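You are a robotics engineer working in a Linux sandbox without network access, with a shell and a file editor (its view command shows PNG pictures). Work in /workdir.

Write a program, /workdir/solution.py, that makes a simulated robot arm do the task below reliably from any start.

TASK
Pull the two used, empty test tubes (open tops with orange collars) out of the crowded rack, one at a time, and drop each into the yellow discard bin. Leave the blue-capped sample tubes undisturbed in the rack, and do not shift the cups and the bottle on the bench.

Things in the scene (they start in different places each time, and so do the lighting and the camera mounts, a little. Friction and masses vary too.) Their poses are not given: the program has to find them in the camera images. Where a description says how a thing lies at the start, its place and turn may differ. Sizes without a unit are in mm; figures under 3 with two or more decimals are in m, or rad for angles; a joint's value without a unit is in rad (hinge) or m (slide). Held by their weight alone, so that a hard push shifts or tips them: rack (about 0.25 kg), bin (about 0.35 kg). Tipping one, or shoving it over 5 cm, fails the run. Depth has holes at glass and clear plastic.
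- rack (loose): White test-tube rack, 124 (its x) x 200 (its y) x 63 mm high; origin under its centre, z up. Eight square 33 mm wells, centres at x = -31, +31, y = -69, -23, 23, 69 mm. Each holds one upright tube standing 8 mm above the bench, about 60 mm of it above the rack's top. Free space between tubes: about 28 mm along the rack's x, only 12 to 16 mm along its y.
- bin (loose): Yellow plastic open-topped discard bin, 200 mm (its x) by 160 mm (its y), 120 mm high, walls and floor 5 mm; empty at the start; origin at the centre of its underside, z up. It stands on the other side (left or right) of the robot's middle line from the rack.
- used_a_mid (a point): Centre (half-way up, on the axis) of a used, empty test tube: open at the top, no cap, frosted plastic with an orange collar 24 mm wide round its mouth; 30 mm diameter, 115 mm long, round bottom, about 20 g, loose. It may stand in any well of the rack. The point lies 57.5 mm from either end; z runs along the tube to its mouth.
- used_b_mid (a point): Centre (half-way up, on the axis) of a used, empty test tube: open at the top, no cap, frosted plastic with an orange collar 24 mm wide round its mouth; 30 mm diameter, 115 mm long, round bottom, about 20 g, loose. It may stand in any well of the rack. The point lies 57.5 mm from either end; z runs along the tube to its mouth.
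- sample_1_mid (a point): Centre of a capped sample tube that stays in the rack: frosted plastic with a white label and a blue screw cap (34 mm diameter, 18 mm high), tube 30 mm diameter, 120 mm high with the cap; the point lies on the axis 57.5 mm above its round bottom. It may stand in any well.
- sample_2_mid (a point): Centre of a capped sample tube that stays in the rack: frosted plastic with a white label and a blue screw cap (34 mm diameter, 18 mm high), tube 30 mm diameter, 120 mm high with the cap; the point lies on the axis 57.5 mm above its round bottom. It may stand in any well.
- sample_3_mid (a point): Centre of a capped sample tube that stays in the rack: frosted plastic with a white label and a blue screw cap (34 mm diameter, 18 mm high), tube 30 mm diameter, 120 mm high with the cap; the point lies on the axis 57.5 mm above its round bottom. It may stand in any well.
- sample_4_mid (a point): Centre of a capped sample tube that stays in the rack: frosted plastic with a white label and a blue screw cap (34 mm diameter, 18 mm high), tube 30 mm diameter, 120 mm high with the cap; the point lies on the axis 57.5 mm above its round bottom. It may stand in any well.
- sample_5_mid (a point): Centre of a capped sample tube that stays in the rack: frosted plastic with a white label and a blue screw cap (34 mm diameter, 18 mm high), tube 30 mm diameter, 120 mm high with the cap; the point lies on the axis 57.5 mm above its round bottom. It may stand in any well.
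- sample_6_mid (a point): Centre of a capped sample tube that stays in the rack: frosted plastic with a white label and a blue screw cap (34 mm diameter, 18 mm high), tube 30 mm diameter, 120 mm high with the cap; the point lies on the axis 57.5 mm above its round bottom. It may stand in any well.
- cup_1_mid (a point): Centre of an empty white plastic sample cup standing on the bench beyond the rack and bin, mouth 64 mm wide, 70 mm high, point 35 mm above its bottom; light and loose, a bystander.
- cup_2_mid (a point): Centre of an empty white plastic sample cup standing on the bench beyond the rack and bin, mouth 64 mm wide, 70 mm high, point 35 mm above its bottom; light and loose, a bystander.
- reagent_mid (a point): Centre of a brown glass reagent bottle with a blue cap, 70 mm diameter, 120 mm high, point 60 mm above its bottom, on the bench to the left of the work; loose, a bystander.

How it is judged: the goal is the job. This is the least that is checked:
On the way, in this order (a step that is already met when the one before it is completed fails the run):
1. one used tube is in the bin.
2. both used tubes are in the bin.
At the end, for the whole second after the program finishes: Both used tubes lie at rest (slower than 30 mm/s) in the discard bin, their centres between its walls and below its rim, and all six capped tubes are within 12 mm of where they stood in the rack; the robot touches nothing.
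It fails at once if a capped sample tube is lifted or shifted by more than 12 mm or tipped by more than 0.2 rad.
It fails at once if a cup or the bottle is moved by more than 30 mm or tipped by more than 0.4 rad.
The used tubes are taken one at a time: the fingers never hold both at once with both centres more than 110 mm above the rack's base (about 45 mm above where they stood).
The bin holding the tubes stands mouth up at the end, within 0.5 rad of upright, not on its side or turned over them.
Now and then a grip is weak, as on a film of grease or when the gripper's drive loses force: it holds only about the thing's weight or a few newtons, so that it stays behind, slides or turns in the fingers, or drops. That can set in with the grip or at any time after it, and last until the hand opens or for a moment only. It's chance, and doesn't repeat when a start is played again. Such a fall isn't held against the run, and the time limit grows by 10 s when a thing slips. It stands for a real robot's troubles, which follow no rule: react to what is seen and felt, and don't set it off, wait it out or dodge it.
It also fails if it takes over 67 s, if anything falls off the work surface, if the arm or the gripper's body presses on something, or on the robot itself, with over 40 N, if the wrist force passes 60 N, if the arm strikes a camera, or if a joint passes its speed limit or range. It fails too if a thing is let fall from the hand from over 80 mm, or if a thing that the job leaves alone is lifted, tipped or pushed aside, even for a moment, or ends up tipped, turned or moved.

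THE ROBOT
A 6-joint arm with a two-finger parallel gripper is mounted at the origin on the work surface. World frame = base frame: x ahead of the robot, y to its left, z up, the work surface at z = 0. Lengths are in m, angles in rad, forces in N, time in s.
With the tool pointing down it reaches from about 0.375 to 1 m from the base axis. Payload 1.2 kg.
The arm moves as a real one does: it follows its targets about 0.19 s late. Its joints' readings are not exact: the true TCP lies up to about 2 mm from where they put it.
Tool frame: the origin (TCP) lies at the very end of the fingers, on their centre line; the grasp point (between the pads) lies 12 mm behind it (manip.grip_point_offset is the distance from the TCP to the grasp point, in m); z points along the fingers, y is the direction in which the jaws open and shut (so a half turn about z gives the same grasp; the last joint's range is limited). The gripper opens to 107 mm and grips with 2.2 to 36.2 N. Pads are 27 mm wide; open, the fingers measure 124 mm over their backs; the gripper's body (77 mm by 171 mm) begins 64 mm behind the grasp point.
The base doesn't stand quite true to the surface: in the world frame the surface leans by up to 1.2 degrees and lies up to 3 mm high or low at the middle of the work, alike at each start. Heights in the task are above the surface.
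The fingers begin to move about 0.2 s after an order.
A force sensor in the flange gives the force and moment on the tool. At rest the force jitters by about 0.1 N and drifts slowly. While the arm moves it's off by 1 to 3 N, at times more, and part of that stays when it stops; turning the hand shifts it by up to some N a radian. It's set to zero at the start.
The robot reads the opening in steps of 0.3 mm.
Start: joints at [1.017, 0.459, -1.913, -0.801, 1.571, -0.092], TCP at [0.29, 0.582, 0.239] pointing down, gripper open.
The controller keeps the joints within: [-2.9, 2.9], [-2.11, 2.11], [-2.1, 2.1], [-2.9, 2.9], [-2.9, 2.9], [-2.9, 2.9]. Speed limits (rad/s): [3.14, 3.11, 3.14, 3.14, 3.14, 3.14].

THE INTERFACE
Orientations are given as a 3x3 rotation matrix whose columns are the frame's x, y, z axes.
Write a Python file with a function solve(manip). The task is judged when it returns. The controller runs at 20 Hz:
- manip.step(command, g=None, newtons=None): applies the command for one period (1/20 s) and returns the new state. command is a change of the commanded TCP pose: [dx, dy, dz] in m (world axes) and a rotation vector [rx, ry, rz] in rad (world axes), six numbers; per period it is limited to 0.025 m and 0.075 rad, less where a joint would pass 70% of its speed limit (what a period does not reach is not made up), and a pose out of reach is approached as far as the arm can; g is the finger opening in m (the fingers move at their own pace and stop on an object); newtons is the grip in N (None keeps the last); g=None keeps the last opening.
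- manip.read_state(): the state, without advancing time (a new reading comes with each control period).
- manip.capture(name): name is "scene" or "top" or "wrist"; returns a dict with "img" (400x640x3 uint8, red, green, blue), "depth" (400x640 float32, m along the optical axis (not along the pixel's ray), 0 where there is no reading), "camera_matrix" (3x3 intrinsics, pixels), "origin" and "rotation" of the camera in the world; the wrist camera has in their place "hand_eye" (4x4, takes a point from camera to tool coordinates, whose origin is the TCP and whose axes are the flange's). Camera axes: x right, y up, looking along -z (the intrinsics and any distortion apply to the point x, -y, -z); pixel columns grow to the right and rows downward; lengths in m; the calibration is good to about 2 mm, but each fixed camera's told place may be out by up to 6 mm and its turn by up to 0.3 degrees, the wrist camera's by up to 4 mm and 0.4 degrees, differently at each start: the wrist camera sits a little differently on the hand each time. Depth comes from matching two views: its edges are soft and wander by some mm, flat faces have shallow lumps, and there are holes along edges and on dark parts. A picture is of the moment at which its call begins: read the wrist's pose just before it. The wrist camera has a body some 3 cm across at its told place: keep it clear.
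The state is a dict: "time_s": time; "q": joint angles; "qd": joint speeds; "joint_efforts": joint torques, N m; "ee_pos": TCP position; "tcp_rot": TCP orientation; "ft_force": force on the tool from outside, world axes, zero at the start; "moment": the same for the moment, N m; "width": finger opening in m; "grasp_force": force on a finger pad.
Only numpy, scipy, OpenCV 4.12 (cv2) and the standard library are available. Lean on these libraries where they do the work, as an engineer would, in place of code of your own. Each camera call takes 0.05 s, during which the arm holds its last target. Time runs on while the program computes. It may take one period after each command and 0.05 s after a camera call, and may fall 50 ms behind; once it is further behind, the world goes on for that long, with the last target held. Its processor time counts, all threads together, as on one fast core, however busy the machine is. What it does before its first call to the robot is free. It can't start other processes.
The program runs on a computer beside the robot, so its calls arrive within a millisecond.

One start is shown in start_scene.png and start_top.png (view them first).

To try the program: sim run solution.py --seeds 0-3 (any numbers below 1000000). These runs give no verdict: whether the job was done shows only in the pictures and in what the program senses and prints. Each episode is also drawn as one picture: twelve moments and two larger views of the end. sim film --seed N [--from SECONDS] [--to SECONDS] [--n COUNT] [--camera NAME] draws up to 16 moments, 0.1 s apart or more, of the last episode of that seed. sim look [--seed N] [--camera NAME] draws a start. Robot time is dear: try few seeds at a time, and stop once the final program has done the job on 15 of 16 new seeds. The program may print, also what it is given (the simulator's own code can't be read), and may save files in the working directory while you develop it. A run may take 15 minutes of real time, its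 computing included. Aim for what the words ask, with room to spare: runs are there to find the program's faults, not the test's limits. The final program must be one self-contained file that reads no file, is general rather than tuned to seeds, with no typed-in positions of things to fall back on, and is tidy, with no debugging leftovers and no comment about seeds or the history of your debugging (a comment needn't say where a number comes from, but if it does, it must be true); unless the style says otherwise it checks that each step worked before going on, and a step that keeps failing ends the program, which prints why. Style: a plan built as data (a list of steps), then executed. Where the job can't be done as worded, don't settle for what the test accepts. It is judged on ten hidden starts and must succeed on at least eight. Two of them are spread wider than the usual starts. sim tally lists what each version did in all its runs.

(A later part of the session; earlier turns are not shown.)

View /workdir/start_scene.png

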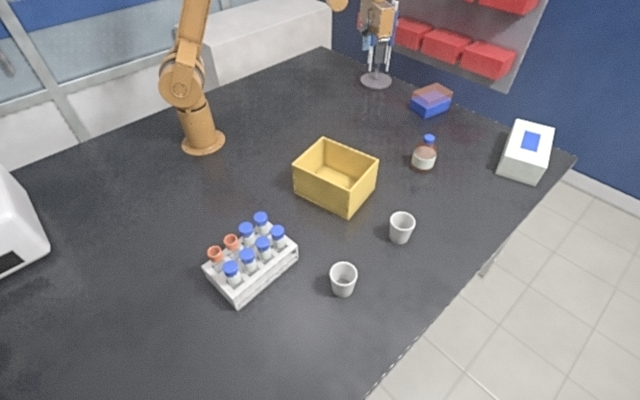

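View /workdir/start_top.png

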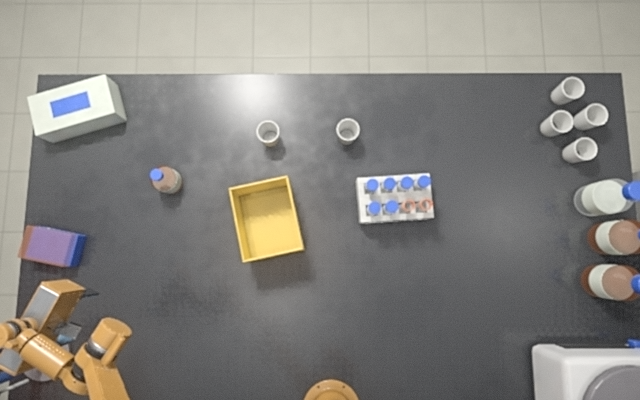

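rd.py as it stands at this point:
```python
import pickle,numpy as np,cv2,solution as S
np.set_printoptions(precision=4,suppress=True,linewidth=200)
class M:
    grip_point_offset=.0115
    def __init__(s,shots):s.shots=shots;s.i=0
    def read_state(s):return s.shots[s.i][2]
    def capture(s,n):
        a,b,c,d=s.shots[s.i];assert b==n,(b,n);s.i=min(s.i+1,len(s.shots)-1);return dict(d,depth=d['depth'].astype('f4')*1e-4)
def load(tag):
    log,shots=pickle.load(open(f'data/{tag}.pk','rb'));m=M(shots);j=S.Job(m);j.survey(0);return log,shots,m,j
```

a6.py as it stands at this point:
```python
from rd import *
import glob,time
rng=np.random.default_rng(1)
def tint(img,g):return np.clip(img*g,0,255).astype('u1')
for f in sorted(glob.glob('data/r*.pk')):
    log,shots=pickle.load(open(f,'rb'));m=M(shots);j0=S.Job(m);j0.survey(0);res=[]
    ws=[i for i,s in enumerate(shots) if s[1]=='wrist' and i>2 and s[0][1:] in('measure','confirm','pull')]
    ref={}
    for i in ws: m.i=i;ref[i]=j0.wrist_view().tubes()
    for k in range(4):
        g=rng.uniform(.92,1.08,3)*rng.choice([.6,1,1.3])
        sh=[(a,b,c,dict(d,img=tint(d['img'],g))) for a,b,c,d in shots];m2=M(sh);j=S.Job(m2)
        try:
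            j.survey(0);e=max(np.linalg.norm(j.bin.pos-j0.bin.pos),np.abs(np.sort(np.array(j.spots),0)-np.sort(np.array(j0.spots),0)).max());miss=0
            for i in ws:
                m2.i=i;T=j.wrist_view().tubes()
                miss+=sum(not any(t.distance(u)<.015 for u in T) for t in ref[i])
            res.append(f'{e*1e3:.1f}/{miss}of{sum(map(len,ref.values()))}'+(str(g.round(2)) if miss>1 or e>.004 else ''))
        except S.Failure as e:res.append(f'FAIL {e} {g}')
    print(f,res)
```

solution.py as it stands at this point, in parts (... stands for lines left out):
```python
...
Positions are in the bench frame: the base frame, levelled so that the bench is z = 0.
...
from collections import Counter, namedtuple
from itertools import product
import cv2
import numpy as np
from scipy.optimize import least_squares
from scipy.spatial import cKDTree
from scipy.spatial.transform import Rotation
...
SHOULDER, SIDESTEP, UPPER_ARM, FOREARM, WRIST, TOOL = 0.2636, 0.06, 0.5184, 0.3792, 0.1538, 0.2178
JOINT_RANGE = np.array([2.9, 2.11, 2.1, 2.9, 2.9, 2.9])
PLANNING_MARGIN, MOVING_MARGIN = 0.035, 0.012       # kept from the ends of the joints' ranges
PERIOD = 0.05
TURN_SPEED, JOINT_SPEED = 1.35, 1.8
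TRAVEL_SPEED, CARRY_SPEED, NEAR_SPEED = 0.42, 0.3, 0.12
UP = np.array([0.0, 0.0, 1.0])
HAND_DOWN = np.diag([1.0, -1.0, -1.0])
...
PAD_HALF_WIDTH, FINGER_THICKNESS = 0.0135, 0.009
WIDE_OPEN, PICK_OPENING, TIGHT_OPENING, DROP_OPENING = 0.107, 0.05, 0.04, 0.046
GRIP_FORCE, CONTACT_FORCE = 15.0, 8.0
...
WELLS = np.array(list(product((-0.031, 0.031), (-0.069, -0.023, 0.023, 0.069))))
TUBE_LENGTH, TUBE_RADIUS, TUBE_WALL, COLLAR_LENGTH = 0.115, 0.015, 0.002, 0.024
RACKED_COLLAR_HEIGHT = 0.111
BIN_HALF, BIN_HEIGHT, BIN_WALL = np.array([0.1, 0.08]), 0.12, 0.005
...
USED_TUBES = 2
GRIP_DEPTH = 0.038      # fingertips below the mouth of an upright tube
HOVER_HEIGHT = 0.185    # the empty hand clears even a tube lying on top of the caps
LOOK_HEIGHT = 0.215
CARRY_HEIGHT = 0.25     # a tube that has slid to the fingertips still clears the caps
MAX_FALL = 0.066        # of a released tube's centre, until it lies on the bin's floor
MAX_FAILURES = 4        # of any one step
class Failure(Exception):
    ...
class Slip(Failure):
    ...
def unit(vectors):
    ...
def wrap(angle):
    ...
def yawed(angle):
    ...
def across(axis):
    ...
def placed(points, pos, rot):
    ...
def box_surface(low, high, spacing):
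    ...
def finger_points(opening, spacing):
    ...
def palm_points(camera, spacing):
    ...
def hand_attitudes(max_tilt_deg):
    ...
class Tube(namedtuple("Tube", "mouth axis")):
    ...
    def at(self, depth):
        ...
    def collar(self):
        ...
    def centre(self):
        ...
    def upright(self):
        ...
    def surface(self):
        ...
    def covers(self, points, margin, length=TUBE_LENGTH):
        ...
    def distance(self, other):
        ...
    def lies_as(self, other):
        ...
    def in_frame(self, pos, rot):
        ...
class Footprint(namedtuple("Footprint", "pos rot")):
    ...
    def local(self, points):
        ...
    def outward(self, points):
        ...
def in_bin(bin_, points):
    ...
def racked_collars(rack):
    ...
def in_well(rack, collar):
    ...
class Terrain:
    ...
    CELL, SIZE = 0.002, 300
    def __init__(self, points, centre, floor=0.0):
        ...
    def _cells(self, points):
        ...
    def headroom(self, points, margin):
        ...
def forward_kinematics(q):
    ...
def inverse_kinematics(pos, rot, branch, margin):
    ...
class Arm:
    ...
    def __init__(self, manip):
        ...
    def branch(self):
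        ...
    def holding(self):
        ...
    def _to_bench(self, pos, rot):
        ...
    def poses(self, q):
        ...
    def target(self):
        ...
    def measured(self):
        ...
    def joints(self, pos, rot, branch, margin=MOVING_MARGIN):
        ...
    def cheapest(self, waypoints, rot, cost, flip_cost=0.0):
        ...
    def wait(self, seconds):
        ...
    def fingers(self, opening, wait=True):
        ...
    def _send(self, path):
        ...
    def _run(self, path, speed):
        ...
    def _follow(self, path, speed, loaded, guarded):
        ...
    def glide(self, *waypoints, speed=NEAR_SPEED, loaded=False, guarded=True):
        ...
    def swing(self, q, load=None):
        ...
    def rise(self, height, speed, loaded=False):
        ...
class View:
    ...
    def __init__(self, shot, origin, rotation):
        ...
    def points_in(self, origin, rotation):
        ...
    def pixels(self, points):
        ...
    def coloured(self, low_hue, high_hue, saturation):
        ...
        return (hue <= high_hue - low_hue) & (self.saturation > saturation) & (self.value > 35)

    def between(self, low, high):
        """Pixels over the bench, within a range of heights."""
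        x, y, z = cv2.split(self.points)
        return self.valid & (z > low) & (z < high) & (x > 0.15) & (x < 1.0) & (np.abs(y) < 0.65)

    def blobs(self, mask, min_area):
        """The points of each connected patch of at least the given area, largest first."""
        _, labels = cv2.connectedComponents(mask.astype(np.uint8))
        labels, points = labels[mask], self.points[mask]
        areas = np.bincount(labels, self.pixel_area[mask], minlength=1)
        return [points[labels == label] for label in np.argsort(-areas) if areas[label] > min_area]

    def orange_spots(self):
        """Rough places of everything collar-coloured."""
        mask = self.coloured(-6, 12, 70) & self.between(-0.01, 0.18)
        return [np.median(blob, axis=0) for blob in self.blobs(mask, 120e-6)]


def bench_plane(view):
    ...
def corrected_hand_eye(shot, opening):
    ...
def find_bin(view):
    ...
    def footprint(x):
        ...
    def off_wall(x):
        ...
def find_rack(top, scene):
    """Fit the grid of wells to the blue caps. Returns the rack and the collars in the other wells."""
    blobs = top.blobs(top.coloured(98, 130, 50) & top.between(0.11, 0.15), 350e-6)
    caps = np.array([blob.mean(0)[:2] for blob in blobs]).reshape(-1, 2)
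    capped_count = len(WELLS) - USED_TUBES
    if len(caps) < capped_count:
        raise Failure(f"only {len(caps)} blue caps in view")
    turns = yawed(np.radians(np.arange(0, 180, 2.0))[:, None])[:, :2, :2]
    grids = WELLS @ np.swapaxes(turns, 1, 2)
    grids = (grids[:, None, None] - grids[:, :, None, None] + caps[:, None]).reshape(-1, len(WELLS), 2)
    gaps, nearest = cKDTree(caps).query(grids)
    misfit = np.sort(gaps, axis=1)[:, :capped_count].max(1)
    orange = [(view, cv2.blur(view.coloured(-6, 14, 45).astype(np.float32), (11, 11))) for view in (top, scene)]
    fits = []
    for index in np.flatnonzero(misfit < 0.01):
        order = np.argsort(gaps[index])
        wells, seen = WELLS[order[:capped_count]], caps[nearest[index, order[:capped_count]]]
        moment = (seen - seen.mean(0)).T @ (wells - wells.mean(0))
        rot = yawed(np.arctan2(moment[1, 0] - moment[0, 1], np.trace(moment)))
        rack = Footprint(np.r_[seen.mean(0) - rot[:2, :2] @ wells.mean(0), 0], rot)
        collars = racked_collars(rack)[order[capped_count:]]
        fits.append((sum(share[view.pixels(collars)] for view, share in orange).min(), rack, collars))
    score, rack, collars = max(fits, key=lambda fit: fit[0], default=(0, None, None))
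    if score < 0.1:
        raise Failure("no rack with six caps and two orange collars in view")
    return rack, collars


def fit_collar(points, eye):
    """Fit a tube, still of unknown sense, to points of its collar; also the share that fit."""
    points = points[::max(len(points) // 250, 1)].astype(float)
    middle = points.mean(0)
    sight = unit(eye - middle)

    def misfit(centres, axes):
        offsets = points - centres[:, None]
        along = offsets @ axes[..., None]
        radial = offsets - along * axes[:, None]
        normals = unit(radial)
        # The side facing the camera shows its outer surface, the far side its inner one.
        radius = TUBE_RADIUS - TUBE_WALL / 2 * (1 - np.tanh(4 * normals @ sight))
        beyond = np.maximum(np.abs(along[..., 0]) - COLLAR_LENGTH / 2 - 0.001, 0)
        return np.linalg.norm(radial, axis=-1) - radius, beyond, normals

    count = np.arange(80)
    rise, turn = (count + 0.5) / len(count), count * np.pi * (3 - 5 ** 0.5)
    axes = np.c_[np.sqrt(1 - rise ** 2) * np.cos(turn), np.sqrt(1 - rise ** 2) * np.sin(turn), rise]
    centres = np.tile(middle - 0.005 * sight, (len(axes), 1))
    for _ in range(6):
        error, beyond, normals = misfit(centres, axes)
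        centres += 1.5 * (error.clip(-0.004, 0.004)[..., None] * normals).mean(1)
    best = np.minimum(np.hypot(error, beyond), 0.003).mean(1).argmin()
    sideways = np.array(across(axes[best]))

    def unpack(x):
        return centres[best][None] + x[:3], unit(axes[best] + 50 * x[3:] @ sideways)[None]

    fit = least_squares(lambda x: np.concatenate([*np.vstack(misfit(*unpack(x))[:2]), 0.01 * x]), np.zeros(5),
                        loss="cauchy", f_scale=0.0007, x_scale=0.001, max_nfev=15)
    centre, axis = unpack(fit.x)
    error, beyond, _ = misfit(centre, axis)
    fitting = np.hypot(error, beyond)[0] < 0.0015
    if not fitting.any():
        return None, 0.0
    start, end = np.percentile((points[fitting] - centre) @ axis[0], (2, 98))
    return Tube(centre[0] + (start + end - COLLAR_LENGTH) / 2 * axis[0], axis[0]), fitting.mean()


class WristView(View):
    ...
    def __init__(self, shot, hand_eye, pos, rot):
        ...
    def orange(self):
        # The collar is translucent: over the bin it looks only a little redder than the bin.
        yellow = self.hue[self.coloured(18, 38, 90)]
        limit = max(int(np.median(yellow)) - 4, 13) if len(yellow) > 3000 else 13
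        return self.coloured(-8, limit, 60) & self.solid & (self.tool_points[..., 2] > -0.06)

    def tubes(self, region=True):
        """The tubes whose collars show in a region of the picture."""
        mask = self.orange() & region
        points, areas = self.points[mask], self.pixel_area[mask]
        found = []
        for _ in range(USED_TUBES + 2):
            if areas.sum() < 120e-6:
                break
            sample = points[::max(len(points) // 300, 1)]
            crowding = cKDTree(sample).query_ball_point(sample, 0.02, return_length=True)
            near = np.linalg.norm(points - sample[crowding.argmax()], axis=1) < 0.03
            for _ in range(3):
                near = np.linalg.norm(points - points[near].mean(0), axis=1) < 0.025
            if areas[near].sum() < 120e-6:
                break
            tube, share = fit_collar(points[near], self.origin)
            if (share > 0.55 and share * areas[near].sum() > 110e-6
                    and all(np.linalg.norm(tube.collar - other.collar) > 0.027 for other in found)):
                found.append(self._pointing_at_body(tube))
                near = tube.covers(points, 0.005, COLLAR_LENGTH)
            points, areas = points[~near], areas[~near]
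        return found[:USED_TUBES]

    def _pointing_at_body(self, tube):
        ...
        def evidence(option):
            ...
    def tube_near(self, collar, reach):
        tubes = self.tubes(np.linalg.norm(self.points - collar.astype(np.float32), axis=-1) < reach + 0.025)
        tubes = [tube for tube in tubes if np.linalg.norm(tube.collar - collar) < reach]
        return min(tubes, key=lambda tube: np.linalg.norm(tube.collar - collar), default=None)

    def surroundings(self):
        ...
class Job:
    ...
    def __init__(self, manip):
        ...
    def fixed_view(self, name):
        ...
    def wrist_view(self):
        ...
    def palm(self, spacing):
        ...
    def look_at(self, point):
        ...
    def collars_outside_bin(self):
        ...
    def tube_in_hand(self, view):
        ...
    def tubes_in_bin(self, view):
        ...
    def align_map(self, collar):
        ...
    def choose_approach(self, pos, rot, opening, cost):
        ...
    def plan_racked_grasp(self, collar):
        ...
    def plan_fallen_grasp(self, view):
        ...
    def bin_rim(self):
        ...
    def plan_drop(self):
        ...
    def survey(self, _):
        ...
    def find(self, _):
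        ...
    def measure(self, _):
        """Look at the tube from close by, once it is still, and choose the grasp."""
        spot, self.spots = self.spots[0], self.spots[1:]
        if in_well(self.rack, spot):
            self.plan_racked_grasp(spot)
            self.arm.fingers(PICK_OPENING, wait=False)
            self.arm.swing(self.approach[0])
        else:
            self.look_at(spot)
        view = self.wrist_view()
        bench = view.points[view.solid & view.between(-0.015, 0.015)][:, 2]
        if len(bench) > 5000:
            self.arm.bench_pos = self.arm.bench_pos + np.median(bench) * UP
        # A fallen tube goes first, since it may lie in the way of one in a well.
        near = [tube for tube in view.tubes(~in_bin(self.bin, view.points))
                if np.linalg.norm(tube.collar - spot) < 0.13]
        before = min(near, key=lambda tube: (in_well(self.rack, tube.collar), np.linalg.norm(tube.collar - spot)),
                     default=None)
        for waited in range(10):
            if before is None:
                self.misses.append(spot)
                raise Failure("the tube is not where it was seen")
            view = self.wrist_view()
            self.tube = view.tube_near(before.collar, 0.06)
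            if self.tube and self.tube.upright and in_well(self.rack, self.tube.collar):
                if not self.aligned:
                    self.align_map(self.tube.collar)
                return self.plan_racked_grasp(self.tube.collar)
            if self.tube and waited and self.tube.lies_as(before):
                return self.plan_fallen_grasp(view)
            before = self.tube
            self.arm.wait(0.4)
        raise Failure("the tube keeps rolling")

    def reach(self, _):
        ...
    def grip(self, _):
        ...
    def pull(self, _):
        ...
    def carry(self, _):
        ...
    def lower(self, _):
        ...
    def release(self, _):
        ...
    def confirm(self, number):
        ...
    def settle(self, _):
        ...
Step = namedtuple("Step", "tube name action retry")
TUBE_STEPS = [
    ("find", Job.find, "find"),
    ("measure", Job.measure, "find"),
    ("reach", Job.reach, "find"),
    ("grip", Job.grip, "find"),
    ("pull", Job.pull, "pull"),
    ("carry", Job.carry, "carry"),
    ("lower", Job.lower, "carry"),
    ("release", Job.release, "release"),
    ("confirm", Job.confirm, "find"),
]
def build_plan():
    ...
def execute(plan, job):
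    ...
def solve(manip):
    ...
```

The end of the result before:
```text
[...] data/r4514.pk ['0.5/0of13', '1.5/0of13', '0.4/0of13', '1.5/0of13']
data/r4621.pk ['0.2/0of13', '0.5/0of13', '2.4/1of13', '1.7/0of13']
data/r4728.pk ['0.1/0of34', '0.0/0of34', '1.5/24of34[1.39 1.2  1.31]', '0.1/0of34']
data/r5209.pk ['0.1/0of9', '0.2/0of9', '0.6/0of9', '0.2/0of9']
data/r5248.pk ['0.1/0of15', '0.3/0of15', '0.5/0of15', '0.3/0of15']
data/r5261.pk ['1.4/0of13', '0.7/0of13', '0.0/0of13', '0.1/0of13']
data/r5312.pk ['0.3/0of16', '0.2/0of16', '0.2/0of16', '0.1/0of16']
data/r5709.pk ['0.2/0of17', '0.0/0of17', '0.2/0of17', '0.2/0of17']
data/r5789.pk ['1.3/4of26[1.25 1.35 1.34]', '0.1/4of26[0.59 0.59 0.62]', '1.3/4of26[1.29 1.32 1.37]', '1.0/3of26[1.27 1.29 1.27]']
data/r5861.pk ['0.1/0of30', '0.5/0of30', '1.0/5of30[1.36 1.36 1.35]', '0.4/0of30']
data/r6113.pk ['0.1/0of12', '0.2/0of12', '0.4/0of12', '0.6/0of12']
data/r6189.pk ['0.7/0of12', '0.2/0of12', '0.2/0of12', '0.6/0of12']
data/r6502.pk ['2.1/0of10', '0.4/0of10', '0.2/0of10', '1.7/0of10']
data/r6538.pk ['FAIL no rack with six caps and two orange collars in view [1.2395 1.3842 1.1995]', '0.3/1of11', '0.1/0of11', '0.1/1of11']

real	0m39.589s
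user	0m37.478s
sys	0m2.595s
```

```bash
cd /workdir; cat > a7.py <<'E'
from rd import *
ims=[]
for tag,g in(('r5789',(.59,.59,.62)),('r4728',(1.39,1.2,1.31)),('r5861',(1.36,1.36,1.35))):
    log,shots,m,j=load(tag);sh=[(a,b,c,dict(d,img=np.clip(d['img']*np.array(g),0,255).astype('u1'))) for a,b,c,d in shots];m2=M(sh);j2=S.Job(m2);j2.survey(0);n=0
    for i,s in enumerate(shots):
        if s[1]=='wrist' and i>2 and s[0][1:] in('measure','confirm','pull'):
            m.i=i;m2.i=i;v=j.wrist_view();A=v.tubes();v2=j2.wrist_view();B=v2.tubes()
            bad=[t for t in A if not any(t.distance(u)<.015 for u in B)]
            if bad:
                n+=1
                if n<5:print(tag,i,s[0],bad,'|',B)
                if n<3:
                    im=sh[i][3]['img'][...,::-1].copy();im[v2.orange()]=(0,255,0);ims.append(np.hstack([s[3]['img'][...,::-1],im]))
cv2.imwrite('a.png',cv2.resize(np.vstack([np.hstack(ims[i:i+2]) for i in range(0,len(ims)-1,2)]),None,fx=.75,fy=.75))
E
python3 a7.py
```

View /workdir/a.png

```text
r5789 11 1measure [Tube(mouth=array([ 0.591 ,  0.0751, -0.0154]), axis=array([ 0.9964, -0.0853,  0.0014]))] | [Tube(mouth=array([0.7002, 0.0649, 0.0139]), axis=array([-0.2987, -0.9544, -0.0017])), Tube(mouth=array([ 0.5573,  0.0877, -0.0152]), axis=array([ 0.9728, -0.2316, -0.0039]))]
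r5789 12 1measure [Tube(mouth=array([ 0.6191,  0.0677, -0.0154]), axis=array([-0.9198,  0.3923, -0.0031]))] | [Tube(mouth=array([0.6994, 0.0648, 0.0138]), axis=array([-0.2886, -0.9574,  0.0133])), Tube(mouth=array([ 0.6856,  0.0936, -0.0154]), axis=array([-0.0886, -0.996 ,  0.0102]))]
r5789 13 1measure [Tube(mouth=array([ 0.5981,  0.0756, -0.0153]), axis=array([ 0.9631, -0.2692, -0.007 ]))] | [Tube(mouth=array([0.7001, 0.0649, 0.014 ]), axis=array([-0.305 , -0.9524, -0.0031])), Tube(mouth=array([ 0.5695,  0.0847, -0.0153]), axis=array([-0.9215,  0.3883, -0.0052]))]
r5789 16 1pull [Tube(mouth=array([ 0.5628,  0.0721, -0.0157]), axis=array([-0.9449,  0.3273,  0.0105]))] | [Tube(mouth=array([0.6998, 0.0644, 0.2558]), axis=array([-0.3144, -0.9492,  0.0101])), Tube(mouth=array([ 0.6909,  0.0926, -0.0155]), axis=array([-0.4118, -0.9112, -0.0134]))]
r4728 11 1measure [Tube(mouth=array([ 0.5524, -0.0391,  0.0152]), axis=array([ 0.1941, -0.981 ,  0.0015])), Tube(mouth=array([ 0.4435, -0.1597,  0.1245]), axis=array([-0.0171,  0.0109, -0.9998]))] | []
r4728 12 1measure [Tube(mouth=array([ 0.5532, -0.039 ,  0.015 ]), axis=array([ 0.1964, -0.9805,  0.0118])), Tube(mouth=array([ 0.4433, -0.1596,  0.1243]), axis=array([-0.0042,  0.0033, -1.    ]))] | []
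r4728 13 1measure [Tube(mouth=array([ 0.553 , -0.0391,  0.015 ]), axis=array([ 0.2019, -0.9793,  0.0134])), Tube(mouth=array([ 0.4433, -0.1599,  0.124 ]), axis=array([-0.004 ,  0.015 , -0.9999]))] | [Tube(mouth=array([0.7882, 0.084 , 0.0457]), axis=array([-0.2427,  0.0622,  0.9681]))]
r4728 17 1measure [Tube(mouth=array([ 0.5529, -0.039 ,  0.015 ]), axis=array([ 0.1984, -0.9798,  0.0257])), Tube(mouth=array([ 0.4434, -0.1599,  0.1244]), axis=array([-0.0135,  0.0227, -0.9997]))] | []
r5861 18 1measure [Tube(mouth=array([0.6288, 0.0498, 0.0168]), axis=array([0.8624, 0.5059, 0.0203]))] | [Tube(mouth=array([ 0.5368, -0.1052,  0.1264]), axis=array([-0.0017,  0.0107, -0.9999]))]
r5861 19 1measure [Tube(mouth=array([0.6285, 0.0504, 0.0171]), axis=array([0.879 , 0.4768, 0.0036]))] | [Tube(mouth=array([ 0.5365, -0.1054,  0.1261]), axis=array([-0.0022,  0.0079, -1.    ]))]
r5861 20 1measure [Tube(mouth=array([0.6328, 0.0425, 0.0165]), axis=array([0.8681, 0.4958, 0.0244]))] | [Tube(mouth=array([ 0.5364, -0.1053,  0.126 ]), axis=array([ 0.0081,  0.0016, -1.    ]))]
r5861 21 1measure [Tube(mouth=array([0.6307, 0.0464, 0.0164]), axis=array([0.8734, 0.4861, 0.0294]))] | [Tube(mouth=array([ 0.5367, -0.1055,  0.1264]), axis=array([-0.0086,  0.0199, -0.9998]))]
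```

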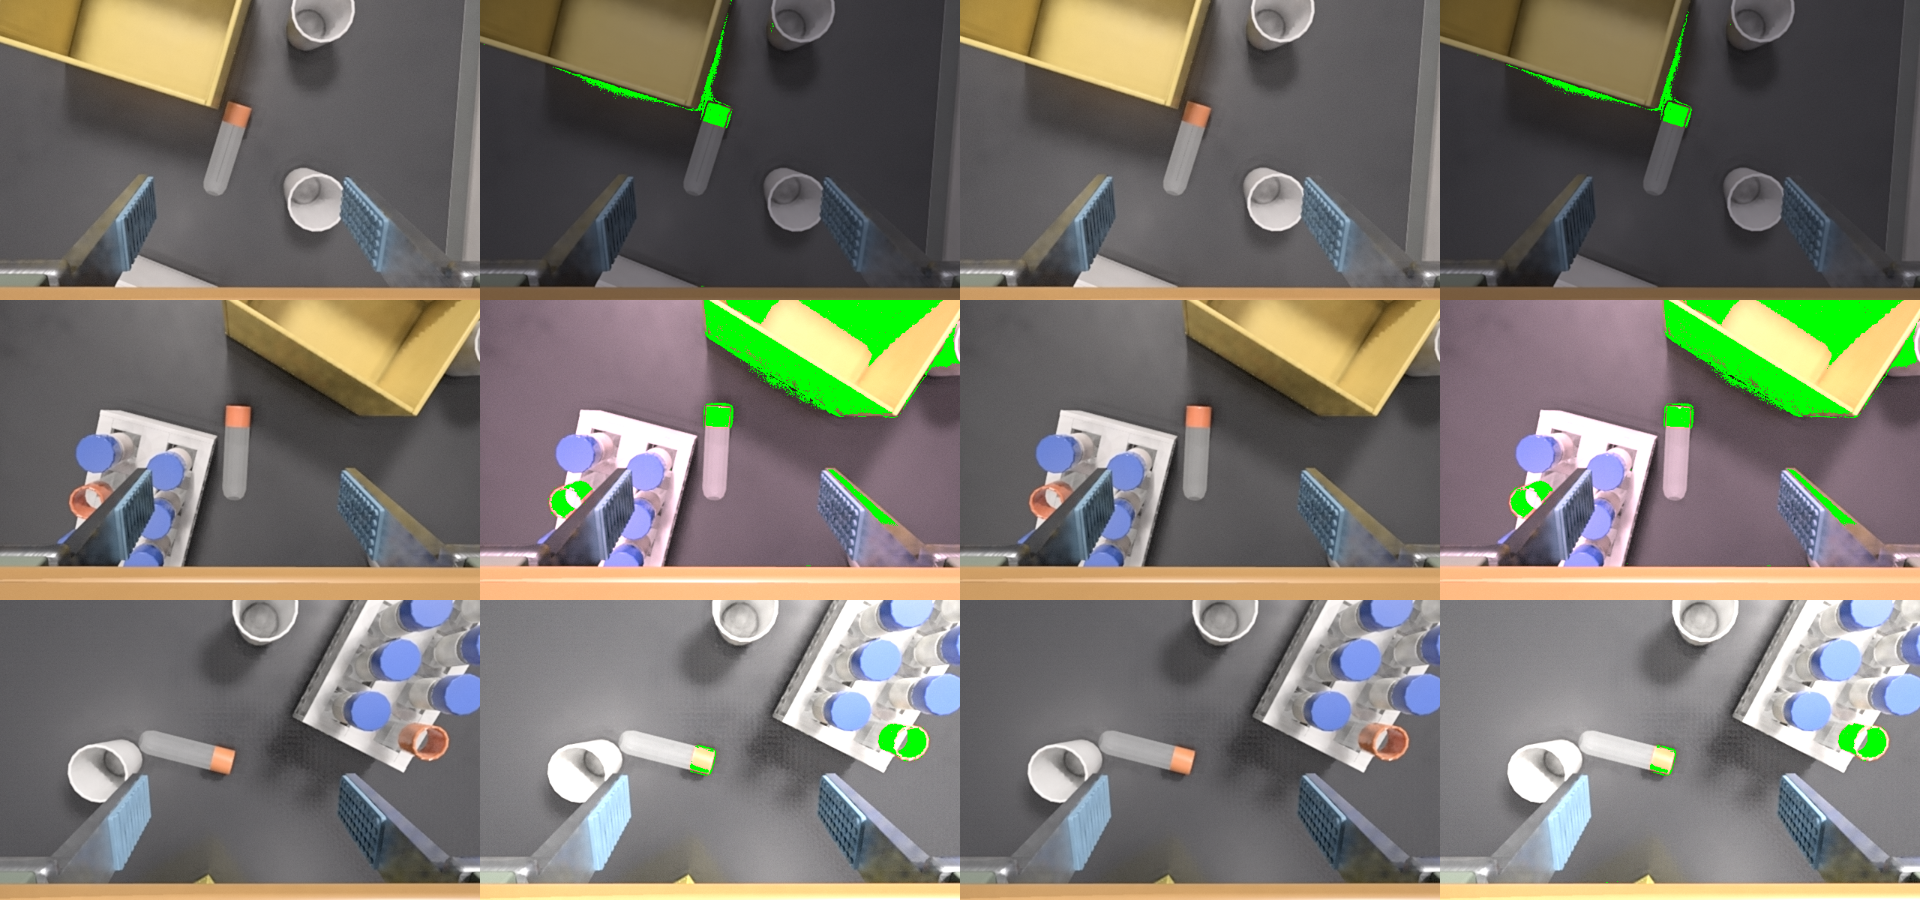

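```bash
cd /workdir; python3 - <<'E'
s=open('solution.py').read()
def rep(a,b):
    global s
    assert s.count(a)==1,a
    s=s.replace(a,b)
rep('''max(int(np.median(yellow)) - 4, 13) if len(yellow) > 3000 else 13
        return self.coloured(-8, limit, 60) & self.solid & (self.tool_points[..., 2] > -0.06)''',
'''int(np.median(yellow)) - 4 if len(yellow) > 3000 else 15
        return (self.coloured(-8, limit, 60) & self.solid
                & (self.points[..., 2] > 0.01) & (self.tool_points[..., 2] > -0.06))''')
rep('''    error, beyond, _ = misfit(centre, axis)
    fitting = np.hypot(error, beyond)[0] < 0.0015
    if not fitting.any():
        return None, 0.0''','''    error, beyond, normals = misfit(centre, axis)
    fitting = np.hypot(error, beyond)[0] < 0.0015
    flat = np.linalg.norm(normals[0, fitting].sum(0)) >= 0.94 * fitting.sum()
    if flat:
        return None, 0.0''')
rep('''        for _ in range(USED_TUBES + 2):
            if areas.sum() < 120e-6:''','''        for _ in range(6):
            if len(found) == USED_TUBES or areas.sum() < 120e-6:''')
rep("return found[:USED_TUBES]","return found")
rep("self.coloured(-6, 12, 70) & self.between(-0.01, 0.18)","self.coloured(-6, 13, 70) & self.between(0.008, 0.18)")
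rep("cv2.blur(view.coloured(-6, 14, 45).astype(np.float32), (11, 11))) for view in (top, scene)]",
"cv2.blur(view.coloured(-8, 18, 25) * view.saturation, (11, 11)).astype(float))\n              for view in (top, scene)]")
rep('''    score, rack, collars = max(fits, key=lambda fit: fit[0], default=(0, None, None))
    if score < 0.1:
        raise Failure("no rack with six caps and two orange collars in view")
    return rack, collars''','''    if not fits:
        raise Failure("the blue caps in view do not stand as in the rack")
    return max(fits, key=lambda fit: fit[0])[1:]''')
rep('''        near = [tube for tube in view.tubes(~in_bin(self.bin, view.points))
                if np.linalg.norm(tube.collar - spot) < 0.13]
''','''        near = view.tubes(view.around(spot, 0.15) & ~in_bin(self.bin, view.points))
''')
rep('''        tubes = self.tubes(np.linalg.norm(self.points - collar.astype(np.float32), axis=-1) < reach + 0.025)
        tubes = [tube for tube in tubes if np.linalg.norm(tube.collar - collar) < reach]
''','''        tubes = [tube for tube in self.tubes(self.around(collar, reach + 0.025))
                 if np.linalg.norm(tube.collar - collar) < reach]
''')
rep('''    def blobs(self''','''    def around(self, point, reach):
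        return np.linalg.norm(self.points - point.astype(np.float32), axis=-1) < reach

    def blobs(self''')
open('solution.py','w').write(s)
E
python3 a6.py; cat > a8.py <<'E'
from rd import *
import glob
for f in sorted(glob.glob('data/r*.pk')):
    log,shots,m,j=load(f[5:-3]);o=[]
    for i,s in enumerate(shots):
        m.i=i
        if i>2 and s[1]=='wrist':
            v=j.wrist_view();T=v.tubes()
            o.append(s[0][:3]+':'+''.join('H' if np.linalg.norm(t.collar-v.pos)<.07 else 'B' if S.in_bin(j.bin,t.collar) else 'W' if S.in_well(j.rack,t.collar) and t.upright else 'F' for t in T))
        elif i>2:
            o.append(s[1][0]+'='+''.join('B' if S.in_bin(j.bin,p) else 'W' if S.in_well(j.rack,p) else 'F' for p in j.fixed_view(s[1]).orange_spots()))
    print(f,len(j.decoys),' '.join(o))
E
python3 a8.py
```

```text
data/r4514.pk ['0.5/0of13', '1.5/0of13', '0.4/0of13', '1.5/0of13']
data/r4621.pk ['0.2/0of13', '0.5/0of13', '2.4/1of13', '1.7/0of13']
data/r4728.pk ['0.1/0of34', '0.0/0of34', '1.5/17of34[1.39 1.2  1.31]', '0.1/0of34']
data/r5209.pk ['0.1/0of9', '0.2/0of9', '0.6/0of9', '0.2/0of9']
data/r5248.pk ['0.1/0of15', '0.3/0of15', '0.5/0of15', '0.3/0of15']
data/r5261.pk ['1.4/0of13', '0.7/3of13[1.01 0.92 1.03]', '0.0/0of13', '0.1/0of13']
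data/r5312.pk ['0.3/0of16', '0.2/0of16', '0.2/0of16', '0.1/0of16']
data/r5709.pk ['0.2/0of17', '0.0/0of17', '0.2/0of17', '0.2/0of17']
data/r5789.pk ['1.3/0of22', '0.1/0of22', '1.3/0of22', '1.0/0of22']
data/r5861.pk ['0.1/0of30', '0.5/0of30', '1.0/5of30[1.36 1.36 1.35]', '0.4/0of30']
data/r6113.pk ['0.1/0of12', '0.2/0of12', '0.4/0of12', '0.6/0of12']
data/r6189.pk ['0.7/0of12', '0.2/0of12', '0.2/0of12', '0.6/0of12']
data/r6502.pk ['2.1/0of10', '0.4/0of10', '0.2/0of10', '1.7/0of10']
data/r6538.pk ['0.1/1of11', '0.3/0of11', '0.1/0of11', '0.1/0of11']
data/r4514.pk 0 1me:W 1me:W 1re:H 1gr:H 1pu:H 1fi: t=F s=WF 1me:F 1me:F 1me:F 1re:H 1gr:H 1pu:H 1ca:H 1co:B 2fi:B t= s=W 2me:W 2me:W 2re:H 2gr:H 2pu:H 2ca:H 2co:BB 2se:BB 2se:BB 2se:BB 2se:BB
data/r4621.pk 0 1me:WW 1me:WW 1re:WH 1gr:WH 1pu:HW 1fi:B t= s=W 1me:W 1me:W 1re:H 1gr:H 1pu:H 1ca:HB 1ca:HB 1co:BB 2co:BB 2se:BB 2se:BB 2se:BB 2se:BB
data/r4728.pk 0 1me:WW 1me:WW 1re:HW 1gr:HW 1pu:HW 1fi:F t=F s=WF 1me:FW 1me:FW 1me:FW 1fi:FW t= s=F 1me:FW 1me:FW 1me:FW 1fi:FW t= s=F 1me:FW 1me:FW 1me:FW 1fi:FW t= s=F 1me:FW 1me:FW 1me:FW 1me:FW 1me:FW
data/r5209.pk 0 1me:W 1me:W 1re:H 1gr:H 1pu:H 1ca:HW 1co:B 2me:W 2me:W 2re:H 2gr:H 2pu:H 2ca:HB 2co:BB 2se:BB 2se:BB 2se:BB 2se:BB 2se:BB 2se:BB 2se:BB 2se:BB 2se:BB
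data/r5248.pk 0 1me:W 1me:W 1re:H 1gr:H 1pu:W 1fi:W t=W s=WW 1me:W 1me:W 1re:H 1gr:H 1pu:H 1ca:H 1co:B 2fi:B t= s=WB 2me:W 2me:W 2re:H 2gr:H 2pu:H 2fi:W t=B s=WB 2me:W 2me:W 2re:H 2gr:H 2pu:H 2ca:H 2co:BB 2se:BB 2se:BB 2se:BB 2se:BB
data/r5261.pk 0 1me:WW 1me:WW 1re:WH 1gr:WH 1pu:HW 1fi: t=W s=WB 1me:W 1me:W 1re:H 1gr:H 1pu:H 1ca:HB 1ca:HB 1co:BB 2co:BB 2se:BB 2se:BB 2se:BB 2se:BB
data/r5312.pk 0 1me:WH 1me:WH 1re:WH 1gr:WH 1pu:HW 1fi:F t=F s=FW 1me:F 1me:F 1me:F 1re:H 1gr:H 1pu:H 1ca:H 1co:B 2fi:B t= s=W 2me:W 2me:W 2re:H 2gr:H 2pu:H 2ca:HB 2ca:HB 2co:BB 2se:BB 2se:BB 2se:BB 2se:BB
data/r5709.pk 0 1me:W 1me:W 1re:H 1gr:H 1fi:WW t= s=WWW 1me:WW 1me:WW 1re:WH 1gr:WH 1pu:HW 1ca:H 1co:B 2fi:B t= s=BW 2me:W 2me:W 2re:H 2gr:H 2pu:H 2fi:W t=B s=BW 2me:W 2me:W 2re:H 2gr:H 2pu:H 2ca:HB 2co:BB 2se:BB 2se:BB 2se:BB 2se:BB
data/r5789.pk 0 1me:WW 1me:WW 1re:HH 1gr:HH 1pu:HW 1fi:F t=F s=WF 1me:F 1me:F 1me:F 1re:H 1gr:H 1pu:H 1ca:H 1co:B 2fi:B t=B s=WB 2me:W 2me:W 2re:H 2gr:H 2pu:H 2fi:FB t=B s=FB 2me:FB 2me:FB 2me:FB 2re: 2gr: 2pu: 2ca:B 2co:BB 2se:BB 2se:BB 2se:BB 2se:BB
data/r5861.pk 0 1me:W 1me:W 1re:H 1gr:H 1fi:W t= s=WF 1me:W 1me:W 1re:H 1gr:H 1pu:H 1fi:W t= s=WFF 1me:WF 1me:WF 1me:WF 1me:WF 1me:WF 1re:H 1gr:H 1pu:H 1ca:HW 1co:B 2fi:B t=B s=W 2me:W 2me:W 2re:H 2gr:H 2pu:H 2fi: t= s=F 2me:FB 2me:BF 2me:BF 2me:FB 2re: 2gr: 2pu: 2ca: 2co:BB
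data/r6113.pk 0 1me:WH 1me:WH 1re:WH 1gr:WH 1pu:HW 1ca:H 1co:B 2me:W 2me:W 2re:H 2gr:H 2pu:H 2ca:H 2co:BB 2se:BB 2se:BB 2se:BB 2se:BB 2se:BB 2se:BB 2se:BB 2se:BB 2se:BB 2se:BB 2se:BB 2se:BB 2se:BB 2se:BB 2se:BB 2se:BB 2se:BB 2se:BB 2se:BB 2se:BB 2se:BB 2se:BB 2se:BB 2se:BB 2se:BB 2se:BB 2se:BB 2se:BB 2se:BB 2se:BB 2se:BB
data/r6189.pk 0 1me:WW 1me:WW 1re:H 1gr:H 1pu:H 1fi:B t=B s=WB 1me:W 1me:W 1re:H 1gr:H 1pu:H 1ca:HB 1ca:HB 1co:BB 2co:BB 2se:BB 2se:BB 2se:BB 2se:BB
data/r6502.pk 0 1me:W 1me:W 1re:H 1gr:H 1pu:H 1fi: t= s=W 1me:W 1me:W 1re:H 1gr:H 1pu:H 1ca:H 1co:BB 2co:BB 2se:BB 2se:BB 2se:BB 2se:BB
data/r6538.pk 0 1me:W 1me:W 1re:H 1gr:H 1pu:HW 1ca:H 1co:B 2me:W 2me:W 2re:H 2gr:H 2pu:HB 2ca:HB 2co:BB 2se:BB 2se:BB 2se:BB 2se:BB 2se:BB 2se:BB 2se:BB 2se:BB 2se:BB 2se:BB 2se:BB 2se:BB 2se:BB 2se:BB 2se:BB 2se:BB
```

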